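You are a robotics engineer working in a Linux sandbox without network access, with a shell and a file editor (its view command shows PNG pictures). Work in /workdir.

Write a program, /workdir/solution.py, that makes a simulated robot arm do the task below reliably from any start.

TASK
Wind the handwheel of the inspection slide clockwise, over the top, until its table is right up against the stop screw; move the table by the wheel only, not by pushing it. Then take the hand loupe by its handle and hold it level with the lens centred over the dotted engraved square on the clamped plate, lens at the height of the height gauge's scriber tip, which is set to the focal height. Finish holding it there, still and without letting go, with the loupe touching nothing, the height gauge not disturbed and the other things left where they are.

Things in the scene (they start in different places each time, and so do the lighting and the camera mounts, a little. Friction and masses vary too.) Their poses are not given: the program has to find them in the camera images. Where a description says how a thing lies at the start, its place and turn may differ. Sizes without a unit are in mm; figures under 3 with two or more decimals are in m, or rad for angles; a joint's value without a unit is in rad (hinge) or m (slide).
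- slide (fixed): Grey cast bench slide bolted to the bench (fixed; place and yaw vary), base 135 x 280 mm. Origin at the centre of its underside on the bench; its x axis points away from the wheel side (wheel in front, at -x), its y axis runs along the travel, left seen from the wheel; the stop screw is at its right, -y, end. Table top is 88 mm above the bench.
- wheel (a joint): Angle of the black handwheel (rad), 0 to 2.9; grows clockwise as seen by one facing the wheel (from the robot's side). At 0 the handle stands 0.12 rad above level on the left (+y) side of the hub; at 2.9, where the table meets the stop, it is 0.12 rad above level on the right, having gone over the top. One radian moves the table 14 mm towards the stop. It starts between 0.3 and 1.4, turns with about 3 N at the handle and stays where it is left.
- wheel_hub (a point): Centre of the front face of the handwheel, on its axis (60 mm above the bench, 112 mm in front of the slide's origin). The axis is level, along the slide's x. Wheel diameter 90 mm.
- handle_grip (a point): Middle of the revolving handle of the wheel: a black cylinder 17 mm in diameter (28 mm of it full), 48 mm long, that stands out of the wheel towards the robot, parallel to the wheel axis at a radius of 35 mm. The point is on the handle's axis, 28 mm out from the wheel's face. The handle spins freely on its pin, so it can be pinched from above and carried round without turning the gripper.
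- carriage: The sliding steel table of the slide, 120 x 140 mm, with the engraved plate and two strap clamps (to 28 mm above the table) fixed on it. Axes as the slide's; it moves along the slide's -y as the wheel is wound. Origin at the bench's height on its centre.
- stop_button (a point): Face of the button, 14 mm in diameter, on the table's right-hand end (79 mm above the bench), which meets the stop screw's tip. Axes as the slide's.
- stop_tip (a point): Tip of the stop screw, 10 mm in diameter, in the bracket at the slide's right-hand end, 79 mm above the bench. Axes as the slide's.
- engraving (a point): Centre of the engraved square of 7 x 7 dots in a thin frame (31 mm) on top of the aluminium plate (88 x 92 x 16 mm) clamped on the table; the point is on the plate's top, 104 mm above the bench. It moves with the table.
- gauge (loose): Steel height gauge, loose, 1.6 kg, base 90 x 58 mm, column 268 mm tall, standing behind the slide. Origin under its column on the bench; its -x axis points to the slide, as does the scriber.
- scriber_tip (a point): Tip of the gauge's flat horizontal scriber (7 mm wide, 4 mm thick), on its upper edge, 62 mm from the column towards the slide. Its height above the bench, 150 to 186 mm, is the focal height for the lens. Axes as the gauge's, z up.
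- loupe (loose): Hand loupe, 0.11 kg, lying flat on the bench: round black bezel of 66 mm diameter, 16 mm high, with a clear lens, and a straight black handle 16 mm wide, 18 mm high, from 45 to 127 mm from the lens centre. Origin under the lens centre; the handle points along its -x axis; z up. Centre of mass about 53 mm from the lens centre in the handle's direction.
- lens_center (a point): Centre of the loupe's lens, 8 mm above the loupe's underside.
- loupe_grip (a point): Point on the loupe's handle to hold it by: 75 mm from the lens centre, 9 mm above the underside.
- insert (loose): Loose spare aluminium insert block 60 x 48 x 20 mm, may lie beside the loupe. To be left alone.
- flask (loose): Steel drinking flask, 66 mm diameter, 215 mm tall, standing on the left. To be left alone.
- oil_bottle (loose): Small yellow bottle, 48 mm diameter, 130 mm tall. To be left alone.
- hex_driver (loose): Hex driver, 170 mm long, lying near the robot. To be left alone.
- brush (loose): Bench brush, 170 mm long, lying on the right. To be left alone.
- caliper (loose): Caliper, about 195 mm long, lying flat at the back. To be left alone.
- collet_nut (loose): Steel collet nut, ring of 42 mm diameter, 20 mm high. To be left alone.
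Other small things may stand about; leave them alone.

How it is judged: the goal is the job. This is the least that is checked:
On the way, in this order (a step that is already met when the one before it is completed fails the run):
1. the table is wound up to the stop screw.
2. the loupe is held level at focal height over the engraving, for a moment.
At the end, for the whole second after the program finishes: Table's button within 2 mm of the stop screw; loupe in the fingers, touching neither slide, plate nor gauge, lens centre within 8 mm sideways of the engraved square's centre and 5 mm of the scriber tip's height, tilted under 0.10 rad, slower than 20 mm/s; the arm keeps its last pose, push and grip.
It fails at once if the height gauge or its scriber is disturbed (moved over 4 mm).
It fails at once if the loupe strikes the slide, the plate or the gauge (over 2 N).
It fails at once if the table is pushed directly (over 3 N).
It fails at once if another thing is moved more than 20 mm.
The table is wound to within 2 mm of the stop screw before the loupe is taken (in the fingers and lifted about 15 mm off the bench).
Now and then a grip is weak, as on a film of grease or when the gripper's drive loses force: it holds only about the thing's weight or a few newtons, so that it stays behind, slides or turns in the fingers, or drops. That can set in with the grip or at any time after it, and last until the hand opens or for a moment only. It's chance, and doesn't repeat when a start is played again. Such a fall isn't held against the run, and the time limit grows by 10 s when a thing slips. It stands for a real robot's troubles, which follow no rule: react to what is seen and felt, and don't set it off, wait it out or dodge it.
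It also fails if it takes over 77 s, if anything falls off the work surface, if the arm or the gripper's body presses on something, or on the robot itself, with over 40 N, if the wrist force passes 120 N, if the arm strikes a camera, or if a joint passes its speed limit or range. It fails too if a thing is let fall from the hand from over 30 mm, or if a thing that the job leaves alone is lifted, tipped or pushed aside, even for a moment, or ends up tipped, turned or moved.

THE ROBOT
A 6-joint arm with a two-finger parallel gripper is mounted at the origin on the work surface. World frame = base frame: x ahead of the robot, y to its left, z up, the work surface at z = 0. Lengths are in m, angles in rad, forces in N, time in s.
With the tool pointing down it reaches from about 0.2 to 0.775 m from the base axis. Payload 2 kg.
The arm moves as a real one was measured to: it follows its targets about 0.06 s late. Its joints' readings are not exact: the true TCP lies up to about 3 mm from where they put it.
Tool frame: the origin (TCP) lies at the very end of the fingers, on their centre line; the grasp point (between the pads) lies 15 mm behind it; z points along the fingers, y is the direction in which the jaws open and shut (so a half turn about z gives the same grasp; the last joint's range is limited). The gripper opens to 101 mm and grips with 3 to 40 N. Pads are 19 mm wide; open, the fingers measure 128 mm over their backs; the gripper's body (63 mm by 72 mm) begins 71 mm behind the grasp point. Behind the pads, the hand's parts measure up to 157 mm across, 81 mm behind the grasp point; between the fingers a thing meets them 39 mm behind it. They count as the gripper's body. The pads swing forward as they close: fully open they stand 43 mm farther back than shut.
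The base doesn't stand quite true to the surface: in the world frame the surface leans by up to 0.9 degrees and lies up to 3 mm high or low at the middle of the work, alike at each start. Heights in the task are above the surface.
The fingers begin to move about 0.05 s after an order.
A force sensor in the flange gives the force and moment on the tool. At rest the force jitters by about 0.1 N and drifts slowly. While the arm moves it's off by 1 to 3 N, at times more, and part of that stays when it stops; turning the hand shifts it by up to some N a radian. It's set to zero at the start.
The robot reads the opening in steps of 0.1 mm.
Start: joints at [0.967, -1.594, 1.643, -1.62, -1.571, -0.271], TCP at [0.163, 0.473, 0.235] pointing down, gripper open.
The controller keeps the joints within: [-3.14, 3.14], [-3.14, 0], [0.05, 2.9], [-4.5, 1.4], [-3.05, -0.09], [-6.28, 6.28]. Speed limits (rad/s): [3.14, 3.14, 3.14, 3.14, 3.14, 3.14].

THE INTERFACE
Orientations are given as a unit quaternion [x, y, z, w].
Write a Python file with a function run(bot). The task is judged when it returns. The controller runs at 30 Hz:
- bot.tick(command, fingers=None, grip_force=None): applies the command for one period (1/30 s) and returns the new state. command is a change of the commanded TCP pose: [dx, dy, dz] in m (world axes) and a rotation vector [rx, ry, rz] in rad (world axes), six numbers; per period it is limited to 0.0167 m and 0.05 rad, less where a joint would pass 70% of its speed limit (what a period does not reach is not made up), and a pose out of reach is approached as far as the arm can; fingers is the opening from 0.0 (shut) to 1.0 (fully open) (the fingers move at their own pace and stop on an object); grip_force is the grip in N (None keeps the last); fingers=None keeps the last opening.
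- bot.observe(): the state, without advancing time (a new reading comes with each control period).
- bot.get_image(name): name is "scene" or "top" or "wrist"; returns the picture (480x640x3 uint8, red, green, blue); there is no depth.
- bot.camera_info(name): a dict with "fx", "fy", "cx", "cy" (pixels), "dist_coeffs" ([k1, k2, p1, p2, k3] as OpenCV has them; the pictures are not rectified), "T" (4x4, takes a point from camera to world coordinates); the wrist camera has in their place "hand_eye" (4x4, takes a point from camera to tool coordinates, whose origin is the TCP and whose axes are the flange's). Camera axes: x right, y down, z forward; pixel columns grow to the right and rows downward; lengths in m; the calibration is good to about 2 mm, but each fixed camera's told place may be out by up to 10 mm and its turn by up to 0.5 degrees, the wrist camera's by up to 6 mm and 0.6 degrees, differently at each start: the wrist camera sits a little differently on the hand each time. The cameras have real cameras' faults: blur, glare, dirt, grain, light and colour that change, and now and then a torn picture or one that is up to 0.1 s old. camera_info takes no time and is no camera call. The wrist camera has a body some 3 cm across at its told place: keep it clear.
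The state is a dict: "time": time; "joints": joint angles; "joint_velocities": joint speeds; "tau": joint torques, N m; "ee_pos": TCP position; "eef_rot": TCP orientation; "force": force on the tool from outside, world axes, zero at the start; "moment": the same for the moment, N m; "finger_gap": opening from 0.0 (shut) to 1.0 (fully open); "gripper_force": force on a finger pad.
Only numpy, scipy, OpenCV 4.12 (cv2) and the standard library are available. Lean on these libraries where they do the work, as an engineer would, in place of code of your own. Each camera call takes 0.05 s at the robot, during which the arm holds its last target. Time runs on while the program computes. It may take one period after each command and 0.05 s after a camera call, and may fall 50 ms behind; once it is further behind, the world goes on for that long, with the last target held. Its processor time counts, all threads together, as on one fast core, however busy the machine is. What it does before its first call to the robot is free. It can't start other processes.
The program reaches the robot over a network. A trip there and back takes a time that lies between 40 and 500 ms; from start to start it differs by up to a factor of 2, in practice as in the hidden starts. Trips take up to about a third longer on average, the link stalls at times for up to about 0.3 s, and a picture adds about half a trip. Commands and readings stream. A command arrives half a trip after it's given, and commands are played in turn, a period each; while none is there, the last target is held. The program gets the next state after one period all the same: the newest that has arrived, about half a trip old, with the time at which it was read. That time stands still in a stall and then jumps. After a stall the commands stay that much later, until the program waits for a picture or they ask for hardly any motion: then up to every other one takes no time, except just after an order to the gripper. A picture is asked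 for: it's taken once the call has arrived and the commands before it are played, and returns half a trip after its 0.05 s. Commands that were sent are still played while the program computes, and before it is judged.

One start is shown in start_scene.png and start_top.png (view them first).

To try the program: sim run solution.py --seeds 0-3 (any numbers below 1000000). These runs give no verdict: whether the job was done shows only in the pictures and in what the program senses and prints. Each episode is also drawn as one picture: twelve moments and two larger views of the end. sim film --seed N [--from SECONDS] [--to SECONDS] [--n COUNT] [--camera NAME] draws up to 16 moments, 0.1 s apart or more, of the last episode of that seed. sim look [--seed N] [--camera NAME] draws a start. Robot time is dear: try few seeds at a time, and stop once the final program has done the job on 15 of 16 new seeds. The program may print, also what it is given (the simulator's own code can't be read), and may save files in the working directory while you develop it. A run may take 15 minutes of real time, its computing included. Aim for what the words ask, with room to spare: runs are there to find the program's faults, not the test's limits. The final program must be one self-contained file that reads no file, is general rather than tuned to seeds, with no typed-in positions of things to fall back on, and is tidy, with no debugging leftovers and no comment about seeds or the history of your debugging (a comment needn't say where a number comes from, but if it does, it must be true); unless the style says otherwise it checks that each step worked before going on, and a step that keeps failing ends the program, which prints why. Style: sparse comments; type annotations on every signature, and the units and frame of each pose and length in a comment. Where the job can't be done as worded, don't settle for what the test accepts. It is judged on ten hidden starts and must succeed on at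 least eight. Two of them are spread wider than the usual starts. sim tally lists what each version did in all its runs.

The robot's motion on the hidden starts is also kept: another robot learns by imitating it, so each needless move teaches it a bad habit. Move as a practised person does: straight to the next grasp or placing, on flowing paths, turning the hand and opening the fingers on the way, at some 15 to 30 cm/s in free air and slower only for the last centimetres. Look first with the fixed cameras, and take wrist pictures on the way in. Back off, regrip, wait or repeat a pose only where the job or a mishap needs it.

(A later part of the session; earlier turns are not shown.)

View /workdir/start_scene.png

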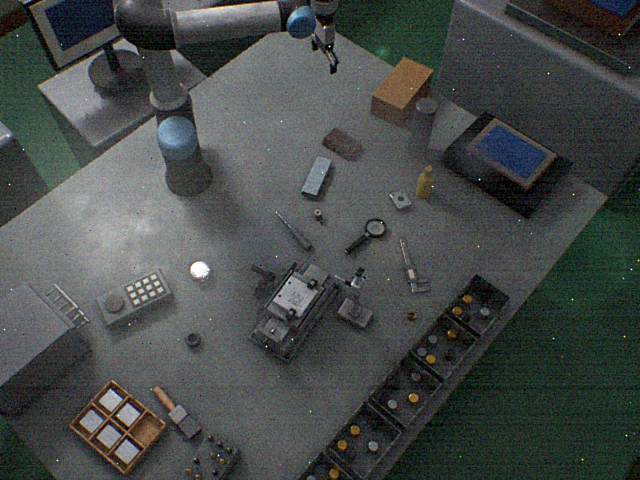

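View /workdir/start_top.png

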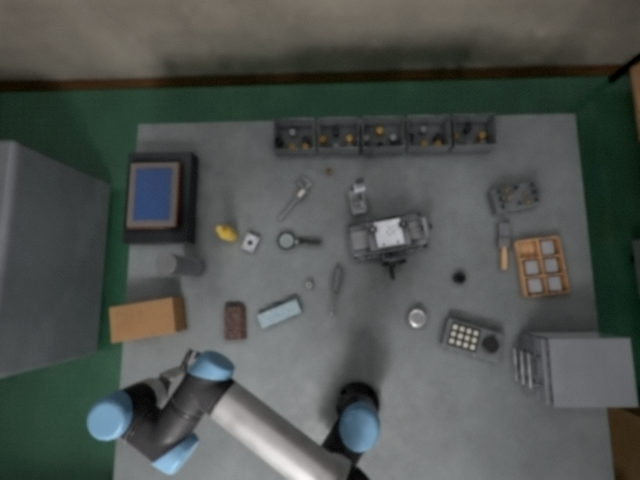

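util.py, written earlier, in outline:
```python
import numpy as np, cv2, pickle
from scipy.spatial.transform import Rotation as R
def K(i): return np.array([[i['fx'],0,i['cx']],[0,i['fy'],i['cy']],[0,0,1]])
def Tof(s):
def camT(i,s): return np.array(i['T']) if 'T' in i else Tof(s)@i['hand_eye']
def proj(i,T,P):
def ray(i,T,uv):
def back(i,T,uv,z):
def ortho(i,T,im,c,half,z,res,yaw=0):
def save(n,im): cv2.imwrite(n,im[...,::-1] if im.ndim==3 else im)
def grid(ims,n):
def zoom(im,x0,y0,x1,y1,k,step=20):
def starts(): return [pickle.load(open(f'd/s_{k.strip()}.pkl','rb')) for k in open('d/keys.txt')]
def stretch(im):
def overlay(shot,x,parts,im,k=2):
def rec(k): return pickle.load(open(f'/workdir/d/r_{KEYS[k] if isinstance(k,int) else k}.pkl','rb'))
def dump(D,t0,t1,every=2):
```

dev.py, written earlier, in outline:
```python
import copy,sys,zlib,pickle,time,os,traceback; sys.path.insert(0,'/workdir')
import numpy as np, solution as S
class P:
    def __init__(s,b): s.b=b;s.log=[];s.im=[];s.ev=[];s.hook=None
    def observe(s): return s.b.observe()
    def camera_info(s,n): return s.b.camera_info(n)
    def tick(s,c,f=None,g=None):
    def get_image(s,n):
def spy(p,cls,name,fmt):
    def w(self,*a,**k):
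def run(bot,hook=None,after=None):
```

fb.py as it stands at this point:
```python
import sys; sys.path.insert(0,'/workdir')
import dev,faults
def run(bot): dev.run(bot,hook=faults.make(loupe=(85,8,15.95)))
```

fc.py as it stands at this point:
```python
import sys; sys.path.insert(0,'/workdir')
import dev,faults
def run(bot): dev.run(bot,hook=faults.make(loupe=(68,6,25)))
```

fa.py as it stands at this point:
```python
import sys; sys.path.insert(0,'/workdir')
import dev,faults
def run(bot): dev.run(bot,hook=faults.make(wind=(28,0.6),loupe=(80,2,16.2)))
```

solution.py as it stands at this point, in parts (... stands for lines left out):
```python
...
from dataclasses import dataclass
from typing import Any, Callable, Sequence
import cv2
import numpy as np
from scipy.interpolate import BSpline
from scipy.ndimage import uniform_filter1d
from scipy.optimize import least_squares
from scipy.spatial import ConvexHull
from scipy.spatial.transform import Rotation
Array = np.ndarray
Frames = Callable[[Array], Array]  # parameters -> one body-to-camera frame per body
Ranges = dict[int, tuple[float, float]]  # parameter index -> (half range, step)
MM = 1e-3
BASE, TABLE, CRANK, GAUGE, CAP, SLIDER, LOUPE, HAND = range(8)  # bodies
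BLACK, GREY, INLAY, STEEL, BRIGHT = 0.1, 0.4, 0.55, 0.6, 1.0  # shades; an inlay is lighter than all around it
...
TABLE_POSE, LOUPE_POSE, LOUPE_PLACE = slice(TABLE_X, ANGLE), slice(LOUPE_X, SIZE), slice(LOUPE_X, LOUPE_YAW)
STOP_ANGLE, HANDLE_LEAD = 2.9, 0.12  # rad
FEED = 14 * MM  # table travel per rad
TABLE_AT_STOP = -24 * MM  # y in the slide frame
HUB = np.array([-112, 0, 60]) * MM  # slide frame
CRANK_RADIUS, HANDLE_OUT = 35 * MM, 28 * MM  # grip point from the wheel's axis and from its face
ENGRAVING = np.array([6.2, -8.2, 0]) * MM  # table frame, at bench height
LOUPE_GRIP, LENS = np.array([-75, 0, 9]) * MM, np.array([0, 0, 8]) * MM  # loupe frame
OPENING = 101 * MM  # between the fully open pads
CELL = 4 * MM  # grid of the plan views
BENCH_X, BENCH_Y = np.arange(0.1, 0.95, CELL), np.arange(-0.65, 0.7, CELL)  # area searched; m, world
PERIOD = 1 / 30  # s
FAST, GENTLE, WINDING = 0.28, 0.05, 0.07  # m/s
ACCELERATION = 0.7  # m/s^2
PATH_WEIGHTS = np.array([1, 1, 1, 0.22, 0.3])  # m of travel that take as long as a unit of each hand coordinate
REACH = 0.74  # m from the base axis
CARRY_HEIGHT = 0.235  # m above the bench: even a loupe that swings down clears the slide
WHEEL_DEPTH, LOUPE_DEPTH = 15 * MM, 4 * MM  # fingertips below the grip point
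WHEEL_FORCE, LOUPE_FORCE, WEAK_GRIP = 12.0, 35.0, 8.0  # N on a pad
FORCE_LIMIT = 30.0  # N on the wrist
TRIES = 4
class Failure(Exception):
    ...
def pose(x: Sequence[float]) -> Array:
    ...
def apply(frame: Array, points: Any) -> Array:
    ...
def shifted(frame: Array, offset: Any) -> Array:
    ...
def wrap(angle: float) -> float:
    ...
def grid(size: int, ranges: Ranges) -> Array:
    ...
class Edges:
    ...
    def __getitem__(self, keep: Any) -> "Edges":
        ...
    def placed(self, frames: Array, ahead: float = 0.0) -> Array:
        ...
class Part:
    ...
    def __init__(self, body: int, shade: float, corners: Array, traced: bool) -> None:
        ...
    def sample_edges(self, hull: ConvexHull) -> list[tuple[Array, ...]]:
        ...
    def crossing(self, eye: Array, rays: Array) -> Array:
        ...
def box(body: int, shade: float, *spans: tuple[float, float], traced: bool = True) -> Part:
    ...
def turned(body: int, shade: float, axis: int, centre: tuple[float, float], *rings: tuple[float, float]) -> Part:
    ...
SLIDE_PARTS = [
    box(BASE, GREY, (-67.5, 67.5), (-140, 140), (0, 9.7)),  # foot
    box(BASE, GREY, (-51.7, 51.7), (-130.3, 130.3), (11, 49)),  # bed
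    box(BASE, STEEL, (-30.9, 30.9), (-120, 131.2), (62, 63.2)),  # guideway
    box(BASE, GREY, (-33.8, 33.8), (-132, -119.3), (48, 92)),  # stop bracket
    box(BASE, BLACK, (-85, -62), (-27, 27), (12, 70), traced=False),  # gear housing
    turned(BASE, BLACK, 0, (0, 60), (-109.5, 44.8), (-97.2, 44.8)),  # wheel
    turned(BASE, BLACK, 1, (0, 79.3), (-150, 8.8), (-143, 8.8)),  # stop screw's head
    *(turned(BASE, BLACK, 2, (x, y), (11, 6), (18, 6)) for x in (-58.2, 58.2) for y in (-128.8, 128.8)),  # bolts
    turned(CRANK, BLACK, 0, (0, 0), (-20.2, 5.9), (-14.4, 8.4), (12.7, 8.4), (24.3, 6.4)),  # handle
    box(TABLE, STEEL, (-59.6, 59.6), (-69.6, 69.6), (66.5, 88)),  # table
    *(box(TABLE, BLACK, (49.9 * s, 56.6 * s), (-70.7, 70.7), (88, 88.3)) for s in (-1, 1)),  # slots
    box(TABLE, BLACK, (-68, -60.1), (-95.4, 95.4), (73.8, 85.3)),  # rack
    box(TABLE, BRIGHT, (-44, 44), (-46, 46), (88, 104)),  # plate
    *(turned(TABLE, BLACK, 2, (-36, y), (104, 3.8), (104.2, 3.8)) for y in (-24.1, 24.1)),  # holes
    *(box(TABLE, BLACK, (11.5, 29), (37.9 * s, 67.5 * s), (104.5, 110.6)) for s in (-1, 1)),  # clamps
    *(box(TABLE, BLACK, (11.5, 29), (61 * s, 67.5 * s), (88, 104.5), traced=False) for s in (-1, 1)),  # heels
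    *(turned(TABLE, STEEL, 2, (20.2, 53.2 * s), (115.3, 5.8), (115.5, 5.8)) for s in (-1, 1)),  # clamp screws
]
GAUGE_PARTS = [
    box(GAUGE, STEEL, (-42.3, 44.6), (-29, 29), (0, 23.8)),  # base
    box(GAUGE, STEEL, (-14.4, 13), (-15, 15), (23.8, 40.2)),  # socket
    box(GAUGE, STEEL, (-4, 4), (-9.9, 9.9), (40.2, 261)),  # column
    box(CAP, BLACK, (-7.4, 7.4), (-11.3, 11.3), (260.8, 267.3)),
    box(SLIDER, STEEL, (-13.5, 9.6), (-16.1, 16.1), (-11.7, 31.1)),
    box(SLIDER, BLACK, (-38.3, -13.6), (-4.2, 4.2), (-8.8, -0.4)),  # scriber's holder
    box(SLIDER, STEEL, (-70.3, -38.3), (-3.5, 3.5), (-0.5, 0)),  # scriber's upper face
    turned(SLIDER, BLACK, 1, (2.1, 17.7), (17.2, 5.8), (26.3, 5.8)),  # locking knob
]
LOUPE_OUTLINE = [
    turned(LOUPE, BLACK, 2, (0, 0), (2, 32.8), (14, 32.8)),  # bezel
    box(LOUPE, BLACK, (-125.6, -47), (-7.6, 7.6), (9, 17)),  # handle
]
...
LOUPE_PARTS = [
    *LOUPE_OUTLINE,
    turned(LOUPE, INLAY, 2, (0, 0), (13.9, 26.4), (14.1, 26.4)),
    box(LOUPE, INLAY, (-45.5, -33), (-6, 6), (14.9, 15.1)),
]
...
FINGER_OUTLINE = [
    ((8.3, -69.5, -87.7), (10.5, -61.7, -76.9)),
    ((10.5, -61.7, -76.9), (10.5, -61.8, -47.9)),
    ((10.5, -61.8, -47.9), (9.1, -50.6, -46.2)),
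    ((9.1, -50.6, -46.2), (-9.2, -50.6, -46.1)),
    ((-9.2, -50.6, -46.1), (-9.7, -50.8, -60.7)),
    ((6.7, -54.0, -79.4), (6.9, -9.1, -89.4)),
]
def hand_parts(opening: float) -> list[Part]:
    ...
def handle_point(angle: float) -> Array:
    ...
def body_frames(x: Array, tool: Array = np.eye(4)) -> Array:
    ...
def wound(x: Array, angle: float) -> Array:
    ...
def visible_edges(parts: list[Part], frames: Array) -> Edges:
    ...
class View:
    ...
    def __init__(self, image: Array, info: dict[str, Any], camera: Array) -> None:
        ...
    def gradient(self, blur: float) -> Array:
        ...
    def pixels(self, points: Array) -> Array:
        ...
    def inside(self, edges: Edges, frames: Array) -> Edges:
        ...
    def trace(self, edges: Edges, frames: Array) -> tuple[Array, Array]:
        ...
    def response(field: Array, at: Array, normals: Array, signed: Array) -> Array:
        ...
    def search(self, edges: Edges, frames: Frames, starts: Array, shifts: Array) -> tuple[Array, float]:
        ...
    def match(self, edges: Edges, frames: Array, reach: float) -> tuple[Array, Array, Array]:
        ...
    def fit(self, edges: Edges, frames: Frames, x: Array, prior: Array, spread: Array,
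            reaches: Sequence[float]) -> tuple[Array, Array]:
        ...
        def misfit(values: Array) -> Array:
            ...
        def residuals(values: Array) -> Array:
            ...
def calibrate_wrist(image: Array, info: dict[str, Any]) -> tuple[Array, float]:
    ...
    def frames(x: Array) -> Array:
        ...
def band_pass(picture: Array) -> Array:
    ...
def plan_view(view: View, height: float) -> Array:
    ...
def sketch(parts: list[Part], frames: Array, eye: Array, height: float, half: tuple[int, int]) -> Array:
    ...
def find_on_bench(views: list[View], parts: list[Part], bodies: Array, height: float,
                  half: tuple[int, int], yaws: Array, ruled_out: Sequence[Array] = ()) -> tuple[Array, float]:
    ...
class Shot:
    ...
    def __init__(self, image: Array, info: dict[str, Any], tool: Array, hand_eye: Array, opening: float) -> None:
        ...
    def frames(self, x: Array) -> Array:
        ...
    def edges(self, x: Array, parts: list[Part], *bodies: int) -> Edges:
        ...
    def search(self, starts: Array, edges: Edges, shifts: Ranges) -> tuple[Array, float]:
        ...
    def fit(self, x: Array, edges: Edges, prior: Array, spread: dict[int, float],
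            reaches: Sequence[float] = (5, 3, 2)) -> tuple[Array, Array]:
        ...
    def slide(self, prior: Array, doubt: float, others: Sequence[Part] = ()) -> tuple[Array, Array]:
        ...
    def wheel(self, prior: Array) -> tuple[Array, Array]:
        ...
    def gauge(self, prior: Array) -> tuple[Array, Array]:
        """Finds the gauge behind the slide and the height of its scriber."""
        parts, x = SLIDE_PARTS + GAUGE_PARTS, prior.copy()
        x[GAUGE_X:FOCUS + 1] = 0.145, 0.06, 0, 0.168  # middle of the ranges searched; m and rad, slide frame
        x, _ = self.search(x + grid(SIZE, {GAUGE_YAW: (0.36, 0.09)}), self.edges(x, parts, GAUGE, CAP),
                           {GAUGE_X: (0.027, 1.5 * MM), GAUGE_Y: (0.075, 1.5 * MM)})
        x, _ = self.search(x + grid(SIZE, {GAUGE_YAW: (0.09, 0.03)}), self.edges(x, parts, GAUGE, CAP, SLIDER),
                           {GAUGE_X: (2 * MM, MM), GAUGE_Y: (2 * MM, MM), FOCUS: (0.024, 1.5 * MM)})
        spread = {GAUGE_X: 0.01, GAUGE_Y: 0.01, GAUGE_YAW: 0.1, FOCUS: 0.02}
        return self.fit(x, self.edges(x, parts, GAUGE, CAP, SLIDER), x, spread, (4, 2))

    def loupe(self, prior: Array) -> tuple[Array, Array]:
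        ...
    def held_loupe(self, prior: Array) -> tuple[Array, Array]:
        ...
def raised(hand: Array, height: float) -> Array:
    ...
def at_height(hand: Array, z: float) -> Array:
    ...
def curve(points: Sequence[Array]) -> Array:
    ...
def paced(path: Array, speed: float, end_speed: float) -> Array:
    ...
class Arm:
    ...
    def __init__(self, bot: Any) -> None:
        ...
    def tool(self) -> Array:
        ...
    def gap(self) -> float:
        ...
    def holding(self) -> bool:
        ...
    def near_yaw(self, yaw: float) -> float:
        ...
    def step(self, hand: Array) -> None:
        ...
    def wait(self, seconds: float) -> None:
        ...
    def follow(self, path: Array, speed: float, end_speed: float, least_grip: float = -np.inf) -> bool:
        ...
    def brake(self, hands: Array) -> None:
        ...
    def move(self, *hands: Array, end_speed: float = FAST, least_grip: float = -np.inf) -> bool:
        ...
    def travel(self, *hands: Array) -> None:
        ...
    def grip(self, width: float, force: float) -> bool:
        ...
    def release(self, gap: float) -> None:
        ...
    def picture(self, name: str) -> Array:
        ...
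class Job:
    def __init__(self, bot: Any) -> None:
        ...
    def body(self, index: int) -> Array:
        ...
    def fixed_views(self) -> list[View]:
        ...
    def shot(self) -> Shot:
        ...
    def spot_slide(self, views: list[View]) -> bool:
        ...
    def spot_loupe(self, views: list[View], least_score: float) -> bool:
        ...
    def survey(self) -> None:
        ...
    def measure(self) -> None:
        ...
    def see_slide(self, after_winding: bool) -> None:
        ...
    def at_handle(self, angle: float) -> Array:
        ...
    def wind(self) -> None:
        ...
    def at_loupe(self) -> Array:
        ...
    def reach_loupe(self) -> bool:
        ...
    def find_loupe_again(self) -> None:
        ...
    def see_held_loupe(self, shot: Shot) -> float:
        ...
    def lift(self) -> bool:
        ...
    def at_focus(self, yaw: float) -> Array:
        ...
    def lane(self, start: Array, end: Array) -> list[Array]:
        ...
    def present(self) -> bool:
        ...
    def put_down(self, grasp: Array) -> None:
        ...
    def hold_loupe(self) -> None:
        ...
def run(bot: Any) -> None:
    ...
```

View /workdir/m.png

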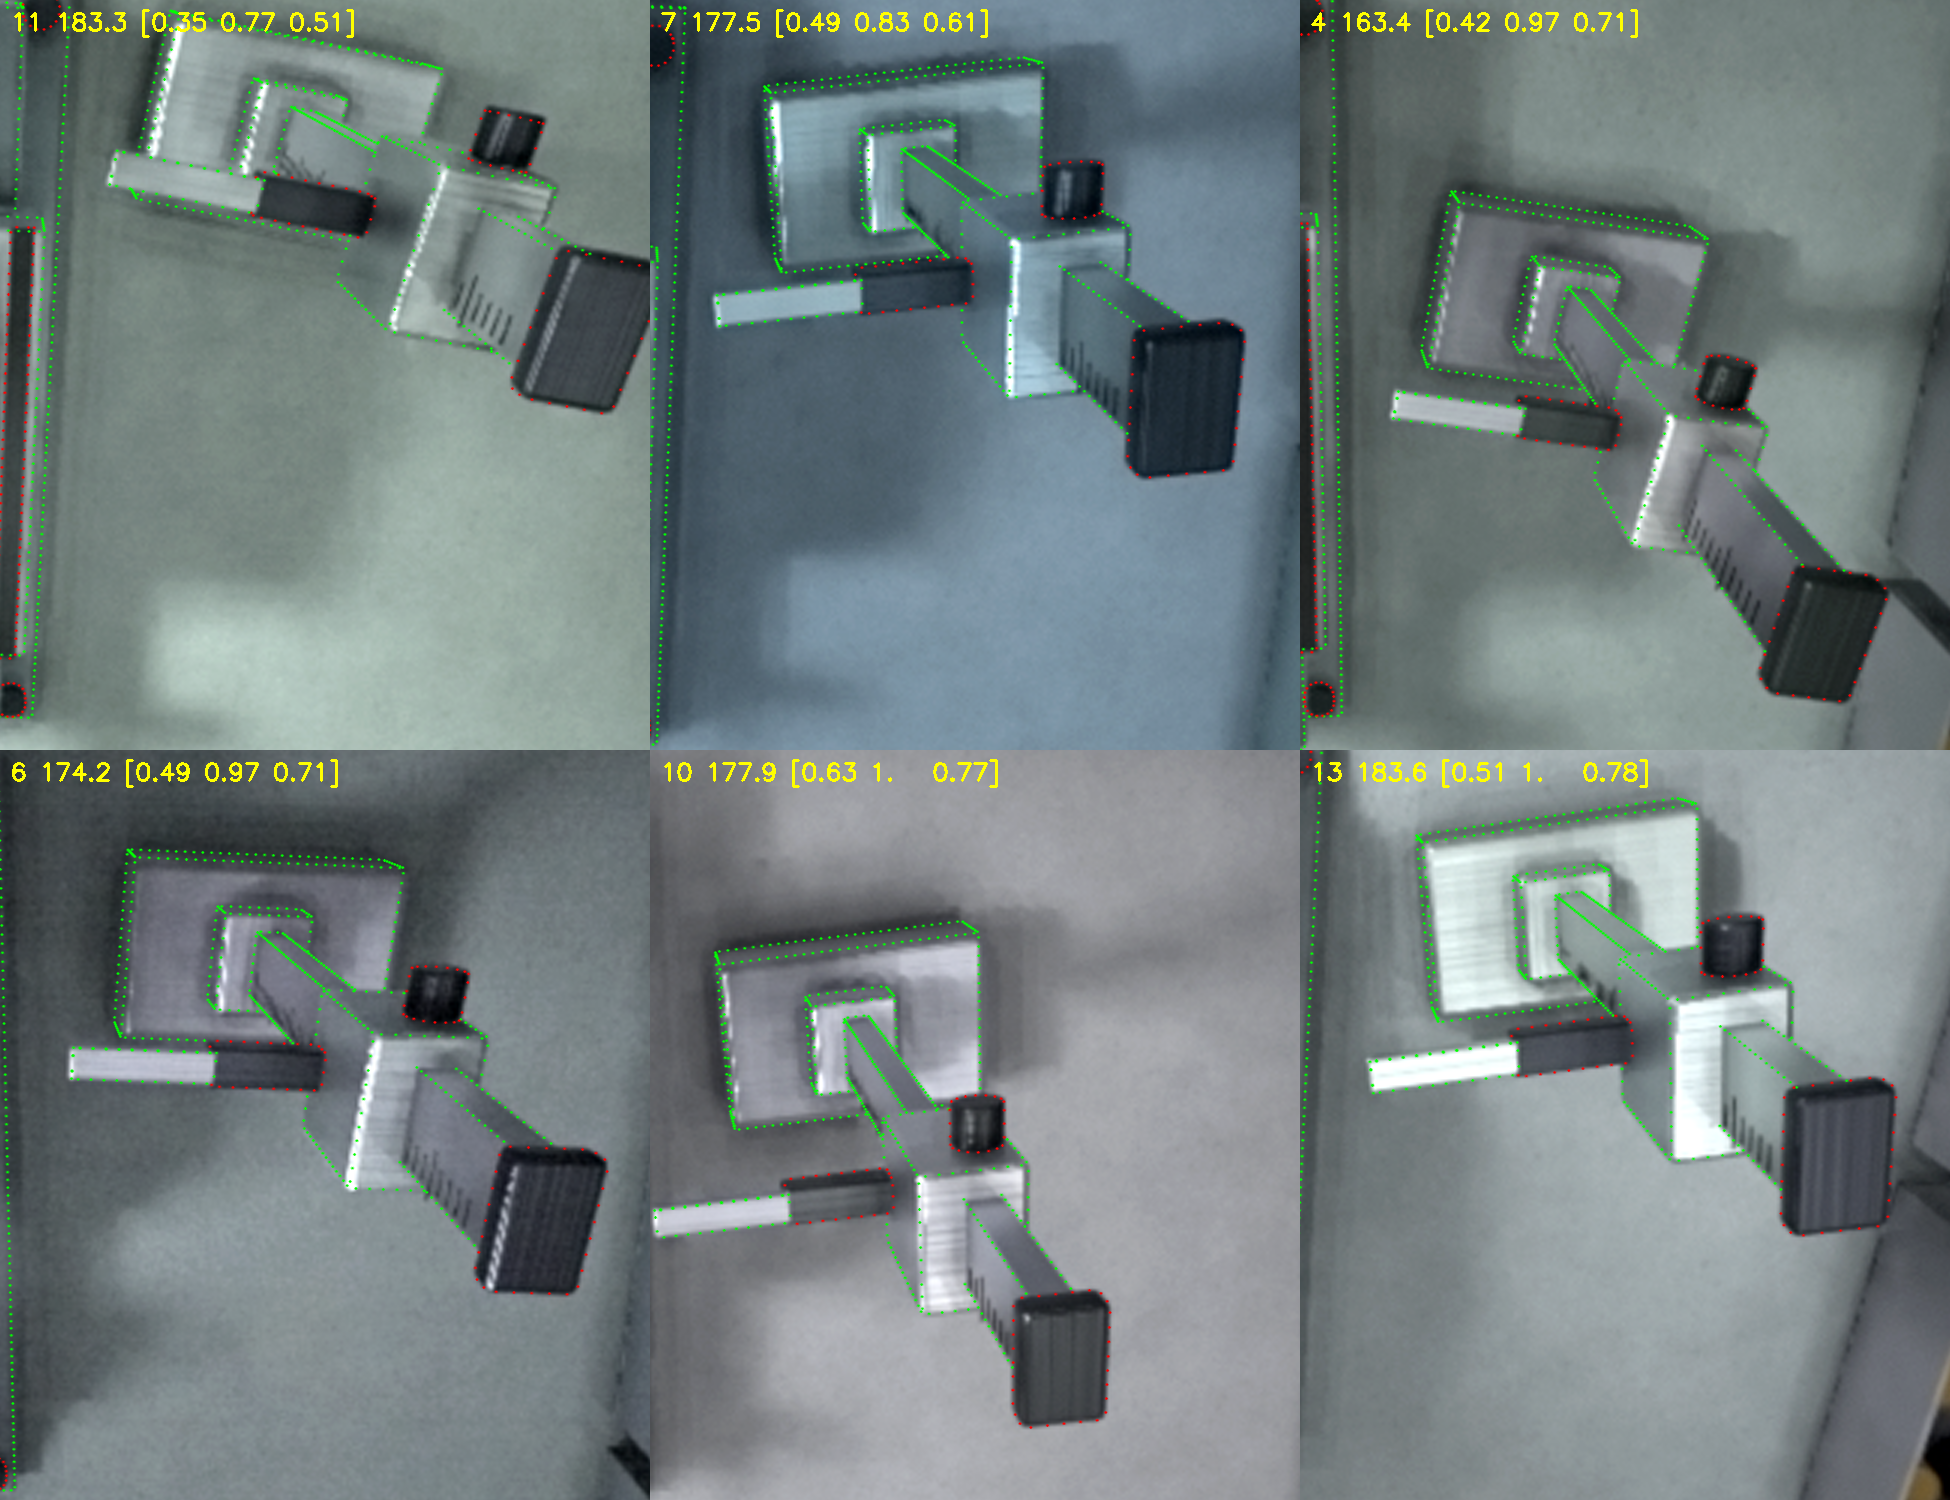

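```bash
cd /workdir; python3 - <<'E'
t=open('solution.py').read()
a='''        x, _ = self.search(x + grid(SIZE, {GAUGE_YAW: (0.36, 0.09)}), self.edges(x, parts, GAUGE, CAP),
                           {GAUGE_X: (0.027, 1.5 * MM), GAUGE_Y: (0.075, 1.5 * MM)})
'''
b='''        x, _ = self.search(x + grid(SIZE, {GAUGE_Y: (0.075, 0.025), GAUGE_YAW: (0.36, 0.09)}),
                           self.edges(x, parts, GAUGE, CAP), {GAUGE_X: (0.027, 1.5 * MM), GAUGE_Y: (0.012, 1.5 * MM)})
'''
assert a in t; open('solution.py','w').write(t.replace(a,b))
E
cat > t5.py <<'E'
from util import *
import solution as S,time
rng=np.random.default_rng(0)
src=open('solution.py').read()
for k in (0,1,2,3,4,5,6,7,8,10,11,12,13,14):
    D=rec(k);n,i,x0,r=[e for e in D['ev'] if e[0]=='gauge'][-1];_,im,s=D['im'][i];ref=r[0];o=[]
    for j in range(5):
        ns={};dx,dy,dw=rng.uniform(-1,1,3)*[.022,.07,.3]
        if j==0: M=S
        else:
            import types,sys;M=types.ModuleType('m');sys.modules['m']=M;exec(src.replace("= 0.145, 0.06, 0, 0.168",f"= {ref[7]+dx},{ref[8]+dy},{ref[9]+dw},0.168"),M.__dict__)
        im2=np.clip(im*(.5 if j==4 else 1)+rng.normal(0,4 if j>2 else 0,im.shape),0,255).astype(np.uint8)
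        sh=M.Shot(im2,D['info']['wrist'],Tof(s),D['he'],1.);x=ref.copy();x[:2]+=rng.uniform(-.02,.02,2);x[2]=x[4]=x[5]=0;x[3]+=rng.uniform(-.08,.08);x[6]=.85
        t=time.time();y,q=sh.slide(x,.024);y,q2=sh.gauge(y);o.append(f"{(y[10]-ref[10])*1e3:5.1f} {(y[6]-ref[6]):5.2f} [{q[1]:.2f} {q2[4]:.2f} {q2[5]:.2f}]")
    print(k,' | '.join(o),round(time.time()-t,2))
E
OPENCV_FOR_THREADS_NUM=1 python3 t5.py
mk(){ printf "import sys; sys.path.insert(0,'/workdir')\nimport dev,faults\ndef run(bot): dev.run(bot,hook=faults.make($2))\n" > $1; }
mk fa.py "loupe=(80,2,15.75)"
(sim run fa.py --seeds 10; sim run fb.py --seeds 11; sim run fc.py --seeds 13) | grep -v "printed:"
```

```text
0  -0.1 -0.00 [0.84 0.93 0.62] |  -0.1  0.00 [0.85 0.93 0.62] |  -0.0 -0.00 [0.84 0.93 0.62] |  -0.1 -0.00 [0.85 0.93 0.60] |  -0.0 -0.00 [0.84 0.93 0.61] 0.77
1  -0.0  0.00 [0.84 1.00 0.59] |  -0.1 -0.00 [0.84 1.00 0.60] |   0.0  0.00 [0.84 1.00 0.61] |  -0.0 -0.00 [0.83 1.00 0.58] |  -0.1  0.00 [0.82 0.97 0.59] 0.63
2   0.0  0.00 [0.89 1.00 0.67] |  -0.0  0.00 [0.89 1.00 0.67] |  -0.0  0.00 [0.89 1.00 0.67] |   0.0  0.00 [0.89 1.00 0.66] |   0.0  0.00 [0.88 1.00 0.67] 0.96
3  -0.0  0.00 [0.90 0.97 0.68] |  -0.0  0.00 [0.90 0.97 0.68] |  -0.0  0.00 [0.90 0.97 0.68] |  -0.0  0.00 [0.90 0.97 0.68] |   0.1 -0.00 [0.89 1.00 0.71] 0.64
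4  -0.0 -0.00 [0.87 0.97 0.71] |  -0.0 -0.00 [0.87 0.97 0.70] |  -0.0  0.00 [0.88 0.97 0.71] |  -0.1 -0.00 [0.87 0.97 0.70] |  -0.0 -0.00 [0.87 0.97 0.71] 0.41
5  -0.0 -0.00 [0.86 1.00 0.74] |  -0.2 -0.00 [0.86 1.00 0.74] |  -0.1 -0.00 [0.86 1.00 0.74] |  -0.3 -0.00 [0.86 1.00 0.72] |  -0.2 -0.00 [0.86 0.93 0.68] 0.68
6  -0.1 -0.00 [0.86 0.97 0.70] |  -0.1 -0.00 [0.86 0.97 0.71] |  -0.0 -0.00 [0.86 0.97 0.71] |  -0.1  0.00 [0.86 0.97 0.70] |  -0.1  0.00 [0.86 0.97 0.70] 0.83
7   0.0 -0.00 [0.87 0.83 0.61] |   0.2  0.00 [0.87 0.90 0.62] |   0.1  0.00 [0.87 0.87 0.62] |   0.0  0.00 [0.88 0.87 0.62] |  -0.1  0.00 [0.87 0.87 0.63] 0.82
8   0.0  0.00 [0.87 1.00 0.67] |   0.0  0.00 [0.87 0.97 0.67] |  -0.0  0.00 [0.87 1.00 0.67] |  -0.1 -0.00 [0.88 0.97 0.69] |   0.0 -0.00 [0.88 0.97 0.66] 0.7
10   0.0 -0.00 [0.87 1.00 0.77] |  -0.0 -0.00 [0.87 1.00 0.77] |  -0.1 -0.00 [0.87 1.00 0.78] |  -0.2 -0.00 [0.88 1.00 0.79] |  -0.0  0.00 [0.86 0.97 0.78] 0.69
11  -0.0  0.00 [0.86 0.77 0.51] |  -0.0  0.00 [0.86 0.77 0.52] |   0.0  0.00 [0.86 0.77 0.51] |  -0.0  0.00 [0.86 0.77 0.51] |   0.1  0.00 [0.86 0.73 0.52] 0.55
12  -0.1  0.00 [0.84 1.00 0.74] |  -0.0  0.00 [0.84 1.00 0.74] |  -0.1  0.00 [0.84 1.00 0.74] |  -0.1  0.00 [0.84 1.00 0.75] |  -0.1 -0.00 [0.84 1.00 0.72] 0.61
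13   0.0 -0.00 [0.90 1.00 0.77] |   0.1 -0.00 [0.90 1.00 0.77] |   0.0 -0.00 [0.90 1.00 0.77] |   0.1 -0.00 [0.89 1.00 0.77] |  -0.1 -0.00 [0.88 0.97 0.74] 0.69
14   0.0  0.00 [0.85 1.00 0.79] |  -0.0  0.00 [0.85 1.00 0.79] |   0.0  0.00 [0.85 1.00 0.79] |  -0.0 -0.00 [0.84 1.00 0.79] |  -0.1  0.00 [0.83 1.00 0.77] 0.69
seed 10: ran (24.15 s, 1.11 s of it while the program computed)
  peaks (forces smoothed over 0.04 s; joint_speed as a share of its limit): {'wrist_N': 21.66, 'joint_speed': 0.3}
      3.8 slide [ 572.3  -45.4   -0.8 -126.9   -2.     6.3  333.7] [0.51 0.86 0.97]
      4.0 gauge [143.8  55.8  87.9 177.9] [0.63 1.   0.77]
      6.5 slide [ 572.8  -45.6    0.6 -127.9   -3.3    5.2  346.8] [0.64 0.86 0.97]
     10.0 slide [ 568.4  -81.9    1.6 -126.3   -4.1    4.3 2908.6] [0.69 0.67 0.96]
     13.2 loupe [ 527.9  214.5    8.9 1826.7    0.     0. ] 0.77
    The loupe slipped in the fingers; taking it again.
     16.5 loupe [ 525.4  213.7    8.7 1808.9    0.     0. ] 0.82
     18.6 held_loupe [ 525.5  212.1   33.1 1812.1    3.     0.7] 0.92
     21.5 held_loupe [ 524.8 -148.9  240.5  875.3    1.7   -0.2] 0.86
     21.6 slide [ 569.2  -81.4    1.2 -126.7   -5.4    4.7 2916.5] [0.68 0.77 1.  ]
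     22.8 held_loupe [ 525.2 -148.5  180.2  874.7    1.6    0.2] 0.84
     22.8 slide [ 568.9  -81.6    1.2 -126.4   -5.1    6.1 2906.2] [0.65 0.72 0.97]
    Holding the lens over the engraving, 177.9 mm above the bench.
    GRIP DROPS ['14.7s 31->12N', '14.7s 12->8N', '14.9s 5->0N']
    key 7a4f5eab
seed 10 drawn, picture: /workdir/pics/film_42_10.png
1 run
seed 11: ran (33.57 s, 1.27 s of it while the program computed)
  peaks (forces smoothed over 0.04 s; joint_speed as a share of its limit): {'wrist_N': 20.04, 'joint_speed': 0.46}
      4.2 slide [ 582.5 -118.9   -0.6 -185.9   -7.5    5.4  977. ] [0.57 0.86 0.98]
      4.4 gauge [ 138.9   93.9 -156.4  183.3] [0.35 0.77 0.51]
      6.8 slide [ 581.  -118.8    1.2 -186.4   -4.8   -0.8  983.5] [0.69 0.89 0.93]
      9.8 slide [ 575.7 -145.7    2.2 -186.8   -7.7   -1.1 2902.6] [0.66 0.56 0.97]
     13.8 loupe [ 409.1  278.6    7.7 2970.7    0.     0. ] 0.77
     16.0 held_loupe [  409.9   278.4    32.9 -3305.5     5.8     0.3] 0.87
    The loupe slipped in the fingers; taking it again.
     21.5 held_loupe [  410.1   279.6   152.5 -3311.7  1612.3    -0.2] 0.31
     25.4 loupe [ 423.6  277.5    7.8 2974.7    0.     0. ] 0.78
     27.5 held_loupe [  424.6   277.2    32.9 -3301.8     6.2     0.5] 0.92
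     31.0 held_loupe [  550.4   -85.2   239.8 -1181.      7.3     1. ] 0.84
     31.1 slide [ 576.1 -143.6    0.5 -185.1   -2.2    1.1 2904.4] [0.78 0.81 1.  ]
     32.2 held_loupe [  551.7   -83.5   185.4 -1181.3     6.9     0. ] 0.81
     32.2 slide [ 576.  -144.     0.7 -185.5   -1.8    1.  2904.6] [0.76 0.77 1.  ]
    Holding the lens over the engraving, 183.3 mm above the bench.
    GRIP DROPS ['21.5s 32->9N']
    key dd9a7e45
seed 11 drawn, picture: /workdir/pics/film_43_11.png
1 run
seed 13: ran (32.42 s, 1.42 s of it while the program computed)
  peaks (forces smoothed over 0.04 s; joint_speed as a share of its limit): {'wrist_N': 15.88, 'joint_speed': 0.31}
      4.3 slide [ 619.4 -201.5   -0.1   42.1   -8.3    6.2 1260.9] [0.63 0.89 0.93]
      4.6 gauge [147.5  83.9 177.3 183.6] [0.51 1.   0.78]
      7.1 slide [ 619.  -203.1    2.7   41.7   -8.4    0.3 1254. ] [0.57 0.85 0.83]
     10.0 slide [ 619.  -226.7    3.3   41.8   -8.7   -2.5 2910.1] [0.57 0.71 0.97]
     14.1 loupe [ 527.8  467.4    7.3 5167.2    0.     0. ] 0.84
     16.3 held_loupe [  527.6   467.4    32.3 -1115.1     8.3     0.8] 0.95
    The loupe slipped in the fingers; taking it again.
    The loupe is not where it was; looking for it.
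     24.4 loupe [ 518.7  287.5   12.4 5346.2    0.     0. ] 0.45
     24.7 loupe [ 516.5  285.7   15.2 5376.1    0.     0. ] 0.64
     26.9 held_loupe [ 516.7  284.9   40.  -909.7 -116.2   -2.7] 0.77
     29.9 held_loupe [ 578.  -174.9  239.9 -908.9    9.4   -0.7] 0.65
     29.9 slide [ 620.1 -225.8    2.    41.6   -6.2   -6.2 2915.7] [0.83 0.86 1.  ]
     31.0 held_loupe [ 579.4 -173.5  187.7 -908.8    7.4   -1.6] 0.60
     31.0 slide [ 619.9 -226.1    2.2   42.    -6.7   -6.9 2920.4] [0.76 0.84 1.  ]
    Holding the lens over the engraving, 183.6 mm above the bench.
    key 0881ba77
seed 13 drawn, picture: /workdir/pics/film_44_13.png
1 run
```

```bash
cd /workdir; sim run dev.py --seeds 100-107 > r1.log; grep -v "printed:\|drawn" r1.log | sed 's/peaks (forces.*limit)//'
```

View /workdir/pics/film_44_13.png

```text
seed 100: ran (21.78 s, 0.87 s of it while the program computed)
  : {'wrist_N': 21.59, 'joint_speed': 0.31}
      4.0 slide [ 559.1  -89.    -0.6 -183.6   -4.7    9.8  498.2] [0.65 0.88 0.98]
      4.1 gauge [150.4  73.9 167.2 174.5] [0.49 1.   0.73]
      6.6 slide [ 558.9  -90.1    1.3 -183.    -6.8    2.7  508.9] [0.74 0.84 0.95]
      9.9 slide [ 552.5 -123.8    2.4 -182.6   -8.     2.6 2910. ] [0.77 0.64 1.  ]
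     13.2 loupe [424.4 452.2   7.4 844.6   0.    0. ] 0.84
     15.5 held_loupe [423.4 451.4  31.6 842.8  -1.7  -1.5] 0.89
     19.2 held_loupe [ 504.4 -187.7  240.8  816.6    5.1   -0.3] 0.79
     19.2 slide [ 554.  -123.2    1.6 -182.3   -7.6    3.3 2921.4] [0.61 0.8  1.  ]
     20.4 held_loupe [ 505.8 -187.3  177.4  816.2    6.2   -1.4] 0.88
     20.4 slide [ 553.5 -123.6    1.8 -182.2   -8.8    3.9 2917.3] [0.67 0.72 0.97]
    Holding the lens over the engraving, 174.5 mm above the bench.
    key 9973e257
seed 101: ran (22.22 s, 1.06 s of it while the program computed)
  : {'wrist_N': 16.44, 'joint_speed': 0.29}
      4.6 slide [ 581.5 -247.8    0.4 -160.7   -9.7    5.3 1360.3] [0.65 0.89 0.95]
      4.9 gauge [139.9  79.9  30.8 171.6] [0.47 0.97 0.69]
      7.3 slide [ 580.2 -247.6    2.5 -160.9   -8.    -0.6 1361.2] [0.68 0.89 0.91]
     10.4 slide [ 576.1 -269.2    3.2 -160.5   -8.    -0.8 2908.2] [0.68 0.61 1.  ]
     13.8 loupe [ 472.4  294.2    8.3 1207.5    0.     0. ] 0.87
     16.0 held_loupe [ 471.7  292.9   32.7 1211.     5.1    0.7] 0.91
     19.6 held_loupe [ 529.9 -333.8  240.5  842.4    3.1   -0.5] 0.84
     19.6 slide [ 577.6 -269.8    2.1 -160.1   -9.7    1.8 2919.7] [0.67 0.75 1.  ]
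     20.8 held_loupe [ 530.8 -334.9  175.   842.8    2.3   -0.2] 0.84
     20.8 slide [ 577.1 -269.8    2.5 -159.8  -11.9    1.8 2906.2] [0.7  0.75 0.97]
    Holding the lens over the engraving, 171.6 mm above the bench.
    key b04b5a2c
seed 102: ran (23.86 s, 1.3 s of it while the program computed)
  : {'wrist_N': 16.88, 'joint_speed': 0.29}
      4.1 slide [ 533.4 -194.1   -0.1 -164.7   -9.     3.3  481.4] [0.59 0.89 0.97]
      4.5 gauge [150.   34.4 -52.7 168. ] [0.58 1.   0.78]
      7.0 slide [ 532.3 -193.3    2.1 -165.    -6.9   -0.2  489.6] [0.71 0.87 0.95]
     10.7 slide [ 526.3 -227.3    2.6 -165.1   -6.6   -0.8 2914.3] [0.67 0.59 0.89]
     14.6 loupe [ 485.5  250.9    8.3 2169.1    0.     0. ] 0.82
     16.8 held_loupe [ 486.   249.8   32.9 2175.3    7.4   -0.2] 0.88
     20.3 held_loupe [ 480.1 -291.6  239.1  837.1  -31.2   -1.2] 0.83
     20.8 held_loupe [ 480.2 -291.6  239.2  837.1  -30.7   -1.2] 0.82
     20.8 slide [ 527.5 -228.3    1.9 -163.9   -9.9   -0.9 2941.1] [0.65 0.71 0.86]
     22.0 held_loupe [ 480.5 -292.9  170.5  840.5    6.9    0.2] 0.84
     22.4 held_loupe [ 480.5 -292.9  170.5  840.5    6.6    0.2] 0.84
     22.5 slide [ 526.9 -228.3    2.2 -163.3  -10.7   -4.7 2922.5] [0.76 0.68 0.85]
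    Holding the lens over the engraving, 168.0 mm above the bench.
    key c0667770
seed 103: ran (21.73 s, 1.1 s of it while the program computed)
  : {'wrist_N': 16.46, 'joint_speed': 0.44}
      4.0 slide [565.6 -97.2  -0.3 142.4  -3.7   3.3 776.6] [0.62 0.88 0.93]
      4.3 gauge [149.   38.2  68.7 175.2] [0.52 1.   0.8 ]
      6.8 slide [565.4 -97.1   1.2 141.1  -3.5   2.  778.6] [0.66 0.82 0.91]
     10.0 slide [ 569.4 -127.2    2.   141.8   -3.6    0.4 2902.7] [0.62 0.84 1.  ]
     13.7 loupe [ 548.6  221.1    8.5 3826.6    0.     0. ] 0.81
     15.8 held_loupe [  548.7   220.9    33.2 -2456.4    13.4     0.4] 0.97
     19.1 held_loupe [ 527.1  -77.9  240.5 -858.4   11.8   -0. ] 0.83
     19.1 slide [ 570.1 -123.6    0.5  142.7   -4.2    3.  2902.4] [0.79 0.79 0.97]
     20.3 held_loupe [ 527.7  -74.8  177.5 -857.4   13.4   -0.9] 0.88
     20.3 slide [ 569.9 -124.5    0.8  142.3   -4.5    1.6 2903.6] [0.72 0.76 1.  ]
    Holding the lens over the engraving, 175.2 mm above the bench.
    key 11086b61
seed 104: ran (21.56 s, 0.98 s of it while the program computed)
  : {'wrist_N': 16.12, 'joint_speed': 0.3}
      4.3 slide [ 611.  -182.2   -0.2 -147.2  -11.5    7.7 1202.3] [0.55 0.85 0.93]
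      4.6 gauge [142.3  83.1 -28.7 172.9] [0.41 0.97 0.67]
      6.8 slide [ 609.3 -182.9    2.  -147.5   -8.     0.2 1202.2] [0.69 0.91 0.93]
     10.1 slide [ 605.2 -206.8    2.7 -147.8   -8.6   -1.3 2906. ] [0.63 0.66 1.  ]
     13.3 loupe [449.3 374.7   7.4 129.2   0.    0. ] 0.87
     15.5 held_loupe [448.5 374.7  32.8 130.7  10.2  -1.1] 0.92
     19.0 held_loupe [ 534.4 -225.4  240.2  132.9    7.2   -0.7] 0.87
     19.0 slide [ 606.6 -206.5    1.8 -145.7  -11.    -1.8 2903.3] [0.65 0.81 0.73]
     20.2 held_loupe [ 535.4 -224.6  176.6  131.3   10.3   -0.5] 0.85
     20.2 slide [ 606.1 -206.8    2.1 -146.1  -11.8   -1.8 2917.1] [0.6  0.74 0.  ]
    Holding the lens over the engraving, 172.9 mm above the bench.
    key 65db941c
seed 105: ran (23.12 s, 1.04 s of it while the program computed)
  : {'wrist_N': 17.82, 'joint_speed': 0.43}
      4.2 slide [ 557.2 -202.7   -0.6  -70.3   -4.2    4.4 1175.4] [0.67 0.88 0.98]
      4.4 gauge [139.5  49.3  28.5 168.8] [0.47 1.   0.74]
      6.8 slide [ 557.5 -202.4    2.   -69.9   -6.5    1.1 1179.6] [0.68 0.88 0.87]
      9.8 slide [ 555.1 -227.6    3.2  -72.9   -7.1    3.1 2921.5] [0.67 0.63 1.  ]
     14.2 loupe [ 510.3  398.8    7.7 3433.8    0.     0. ] 0.84
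     16.4 held_loupe [  510.8   398.8    31.7 -2843.3     6.7    -0.4] 0.89
     20.3 held_loupe [  523.4  -171.    242.2 -1069.1     4.1    -0. ] 0.90
     20.4 slide [ 556.4 -225.     1.1  -69.2   -6.7    1.2 2911.7] [0.79 0.63 1.  ]
     21.6 held_loupe [  524.8  -167.9   171.  -1068.7     5.5    -0.6] 0.89
     21.6 slide [ 556.  -225.6    1.3  -69.3   -7.7    1.7 2911.6] [0.77 0.67 1.  ]
    Holding the lens over the engraving, 168.8 mm above the bench.
    key e17d3c55
seed 106: ran (21.81 s, 1.06 s of it while the program computed)
  : {'wrist_N': 15.58, 'joint_speed': 0.34}
      4.5 slide [ 634.5 -200.1    0.4  -18.2   -3.3    6.3  339.8] [0.71 0.92 0.95]
      4.8 gauge [ 150.8   39.4 -119.2  161.1] [0.45 1.   0.79]
      7.2 slide [ 635.5 -200.8    2.5  -19.1   -8.2    5.4  350.5] [0.65 0.7  0.93]
     10.6 slide [ 634.6 -237.4    3.2  -19.1   -8.5    4.9 2903. ] [0.63 0.66 0.82]
     13.9 loupe [ 588.3  267.7    8.4 5003.9    0.     0. ] 0.81
     16.0 held_loupe [  588.4   267.6    33.4 -1283.7    11.2     0.7] 0.95
     19.0 held_loupe [  600.3  -182.4   243.3 -1023.5    19.5     0.8] 0.87
     19.1 slide [ 636.1 -234.6    1.4  -17.7   -7.6    1.  2913.8] [0.83 0.77 0.97]
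     20.4 held_loupe [  601.8  -178.9   164.8 -1023.9    19.3     1.3] 0.87
     20.4 slide [ 635.5 -235.6    2.1  -18.1   -9.6   -0.7 2921.4] [0.78 0.64 0.97]
    Holding the lens over the engraving, 161.1 mm above the bench.
    key b1a56b47
seed 107: ran (29.44 s, 1.32 s of it while the program computed)
  : {'wrist_N': 16.65, 'joint_speed': 0.28}
      4.2 slide [ 560.5 -176.8   -0.2   93.9   -4.8    4.9 1197.9] [0.64 0.88 0.95]
      4.4 gauge [143.7  37.  195.9 155.6] [0.58 1.   0.74]
      6.9 slide [ 560.8 -177.8    2.2   93.1   -8.5    0.2 1198.1] [0.65 0.84 0.85]
      9.8 slide [ 562.3 -202.1    3.2   93.9   -9.7    1.2 2910.4] [0.64 0.61 0.97]
     13.3 loupe [ 460.7  437.8    6.8 6100.5    0.     0. ] 0.56
     15.6 held_loupe [ 460.2  437.9   30.8 -181.4   62.4    0.1] 0.94
    The loupe slipped in the fingers; taking it again.
     17.6 loupe [ 460.8  438.4    7.2 6100.9    0.     0. ] 0.87
    The loupe slipped in the fingers; taking it again.
     20.9 loupe [ 461.2  440.9    7.  6074.9    0.     0. ] 0.66
     23.1 held_loupe [ 461.1  440.9   31.9 -206.2    9.9   -0. ] 0.96
     26.7 held_loupe [ 494.4 -194.6  242.1 -207.2   10.4    0.1] 0.86
     26.7 slide [ 563.5 -200.4    1.5   93.9   -8.9   -0.2 2917.3] [0.74 0.86 1.  ]
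     28.0 held_loupe [ 495.7 -192.6  158.9 -207.    11.9    0.2] 0.80
     28.1 slide [ 563.  -201.2    2.1   94.3  -10.9   -1.4 2950.6] [0.55 0.74 0.33]
    Holding the lens over the engraving, 155.6 mm above the bench.
    GRIP DROPS ['14.9s 32->26N', '15.6s 35->15N', '15.7s 15->11N', '19.0s 32->12N', '19.0s 12->6N']
    key 2da88c3f
8 run
```

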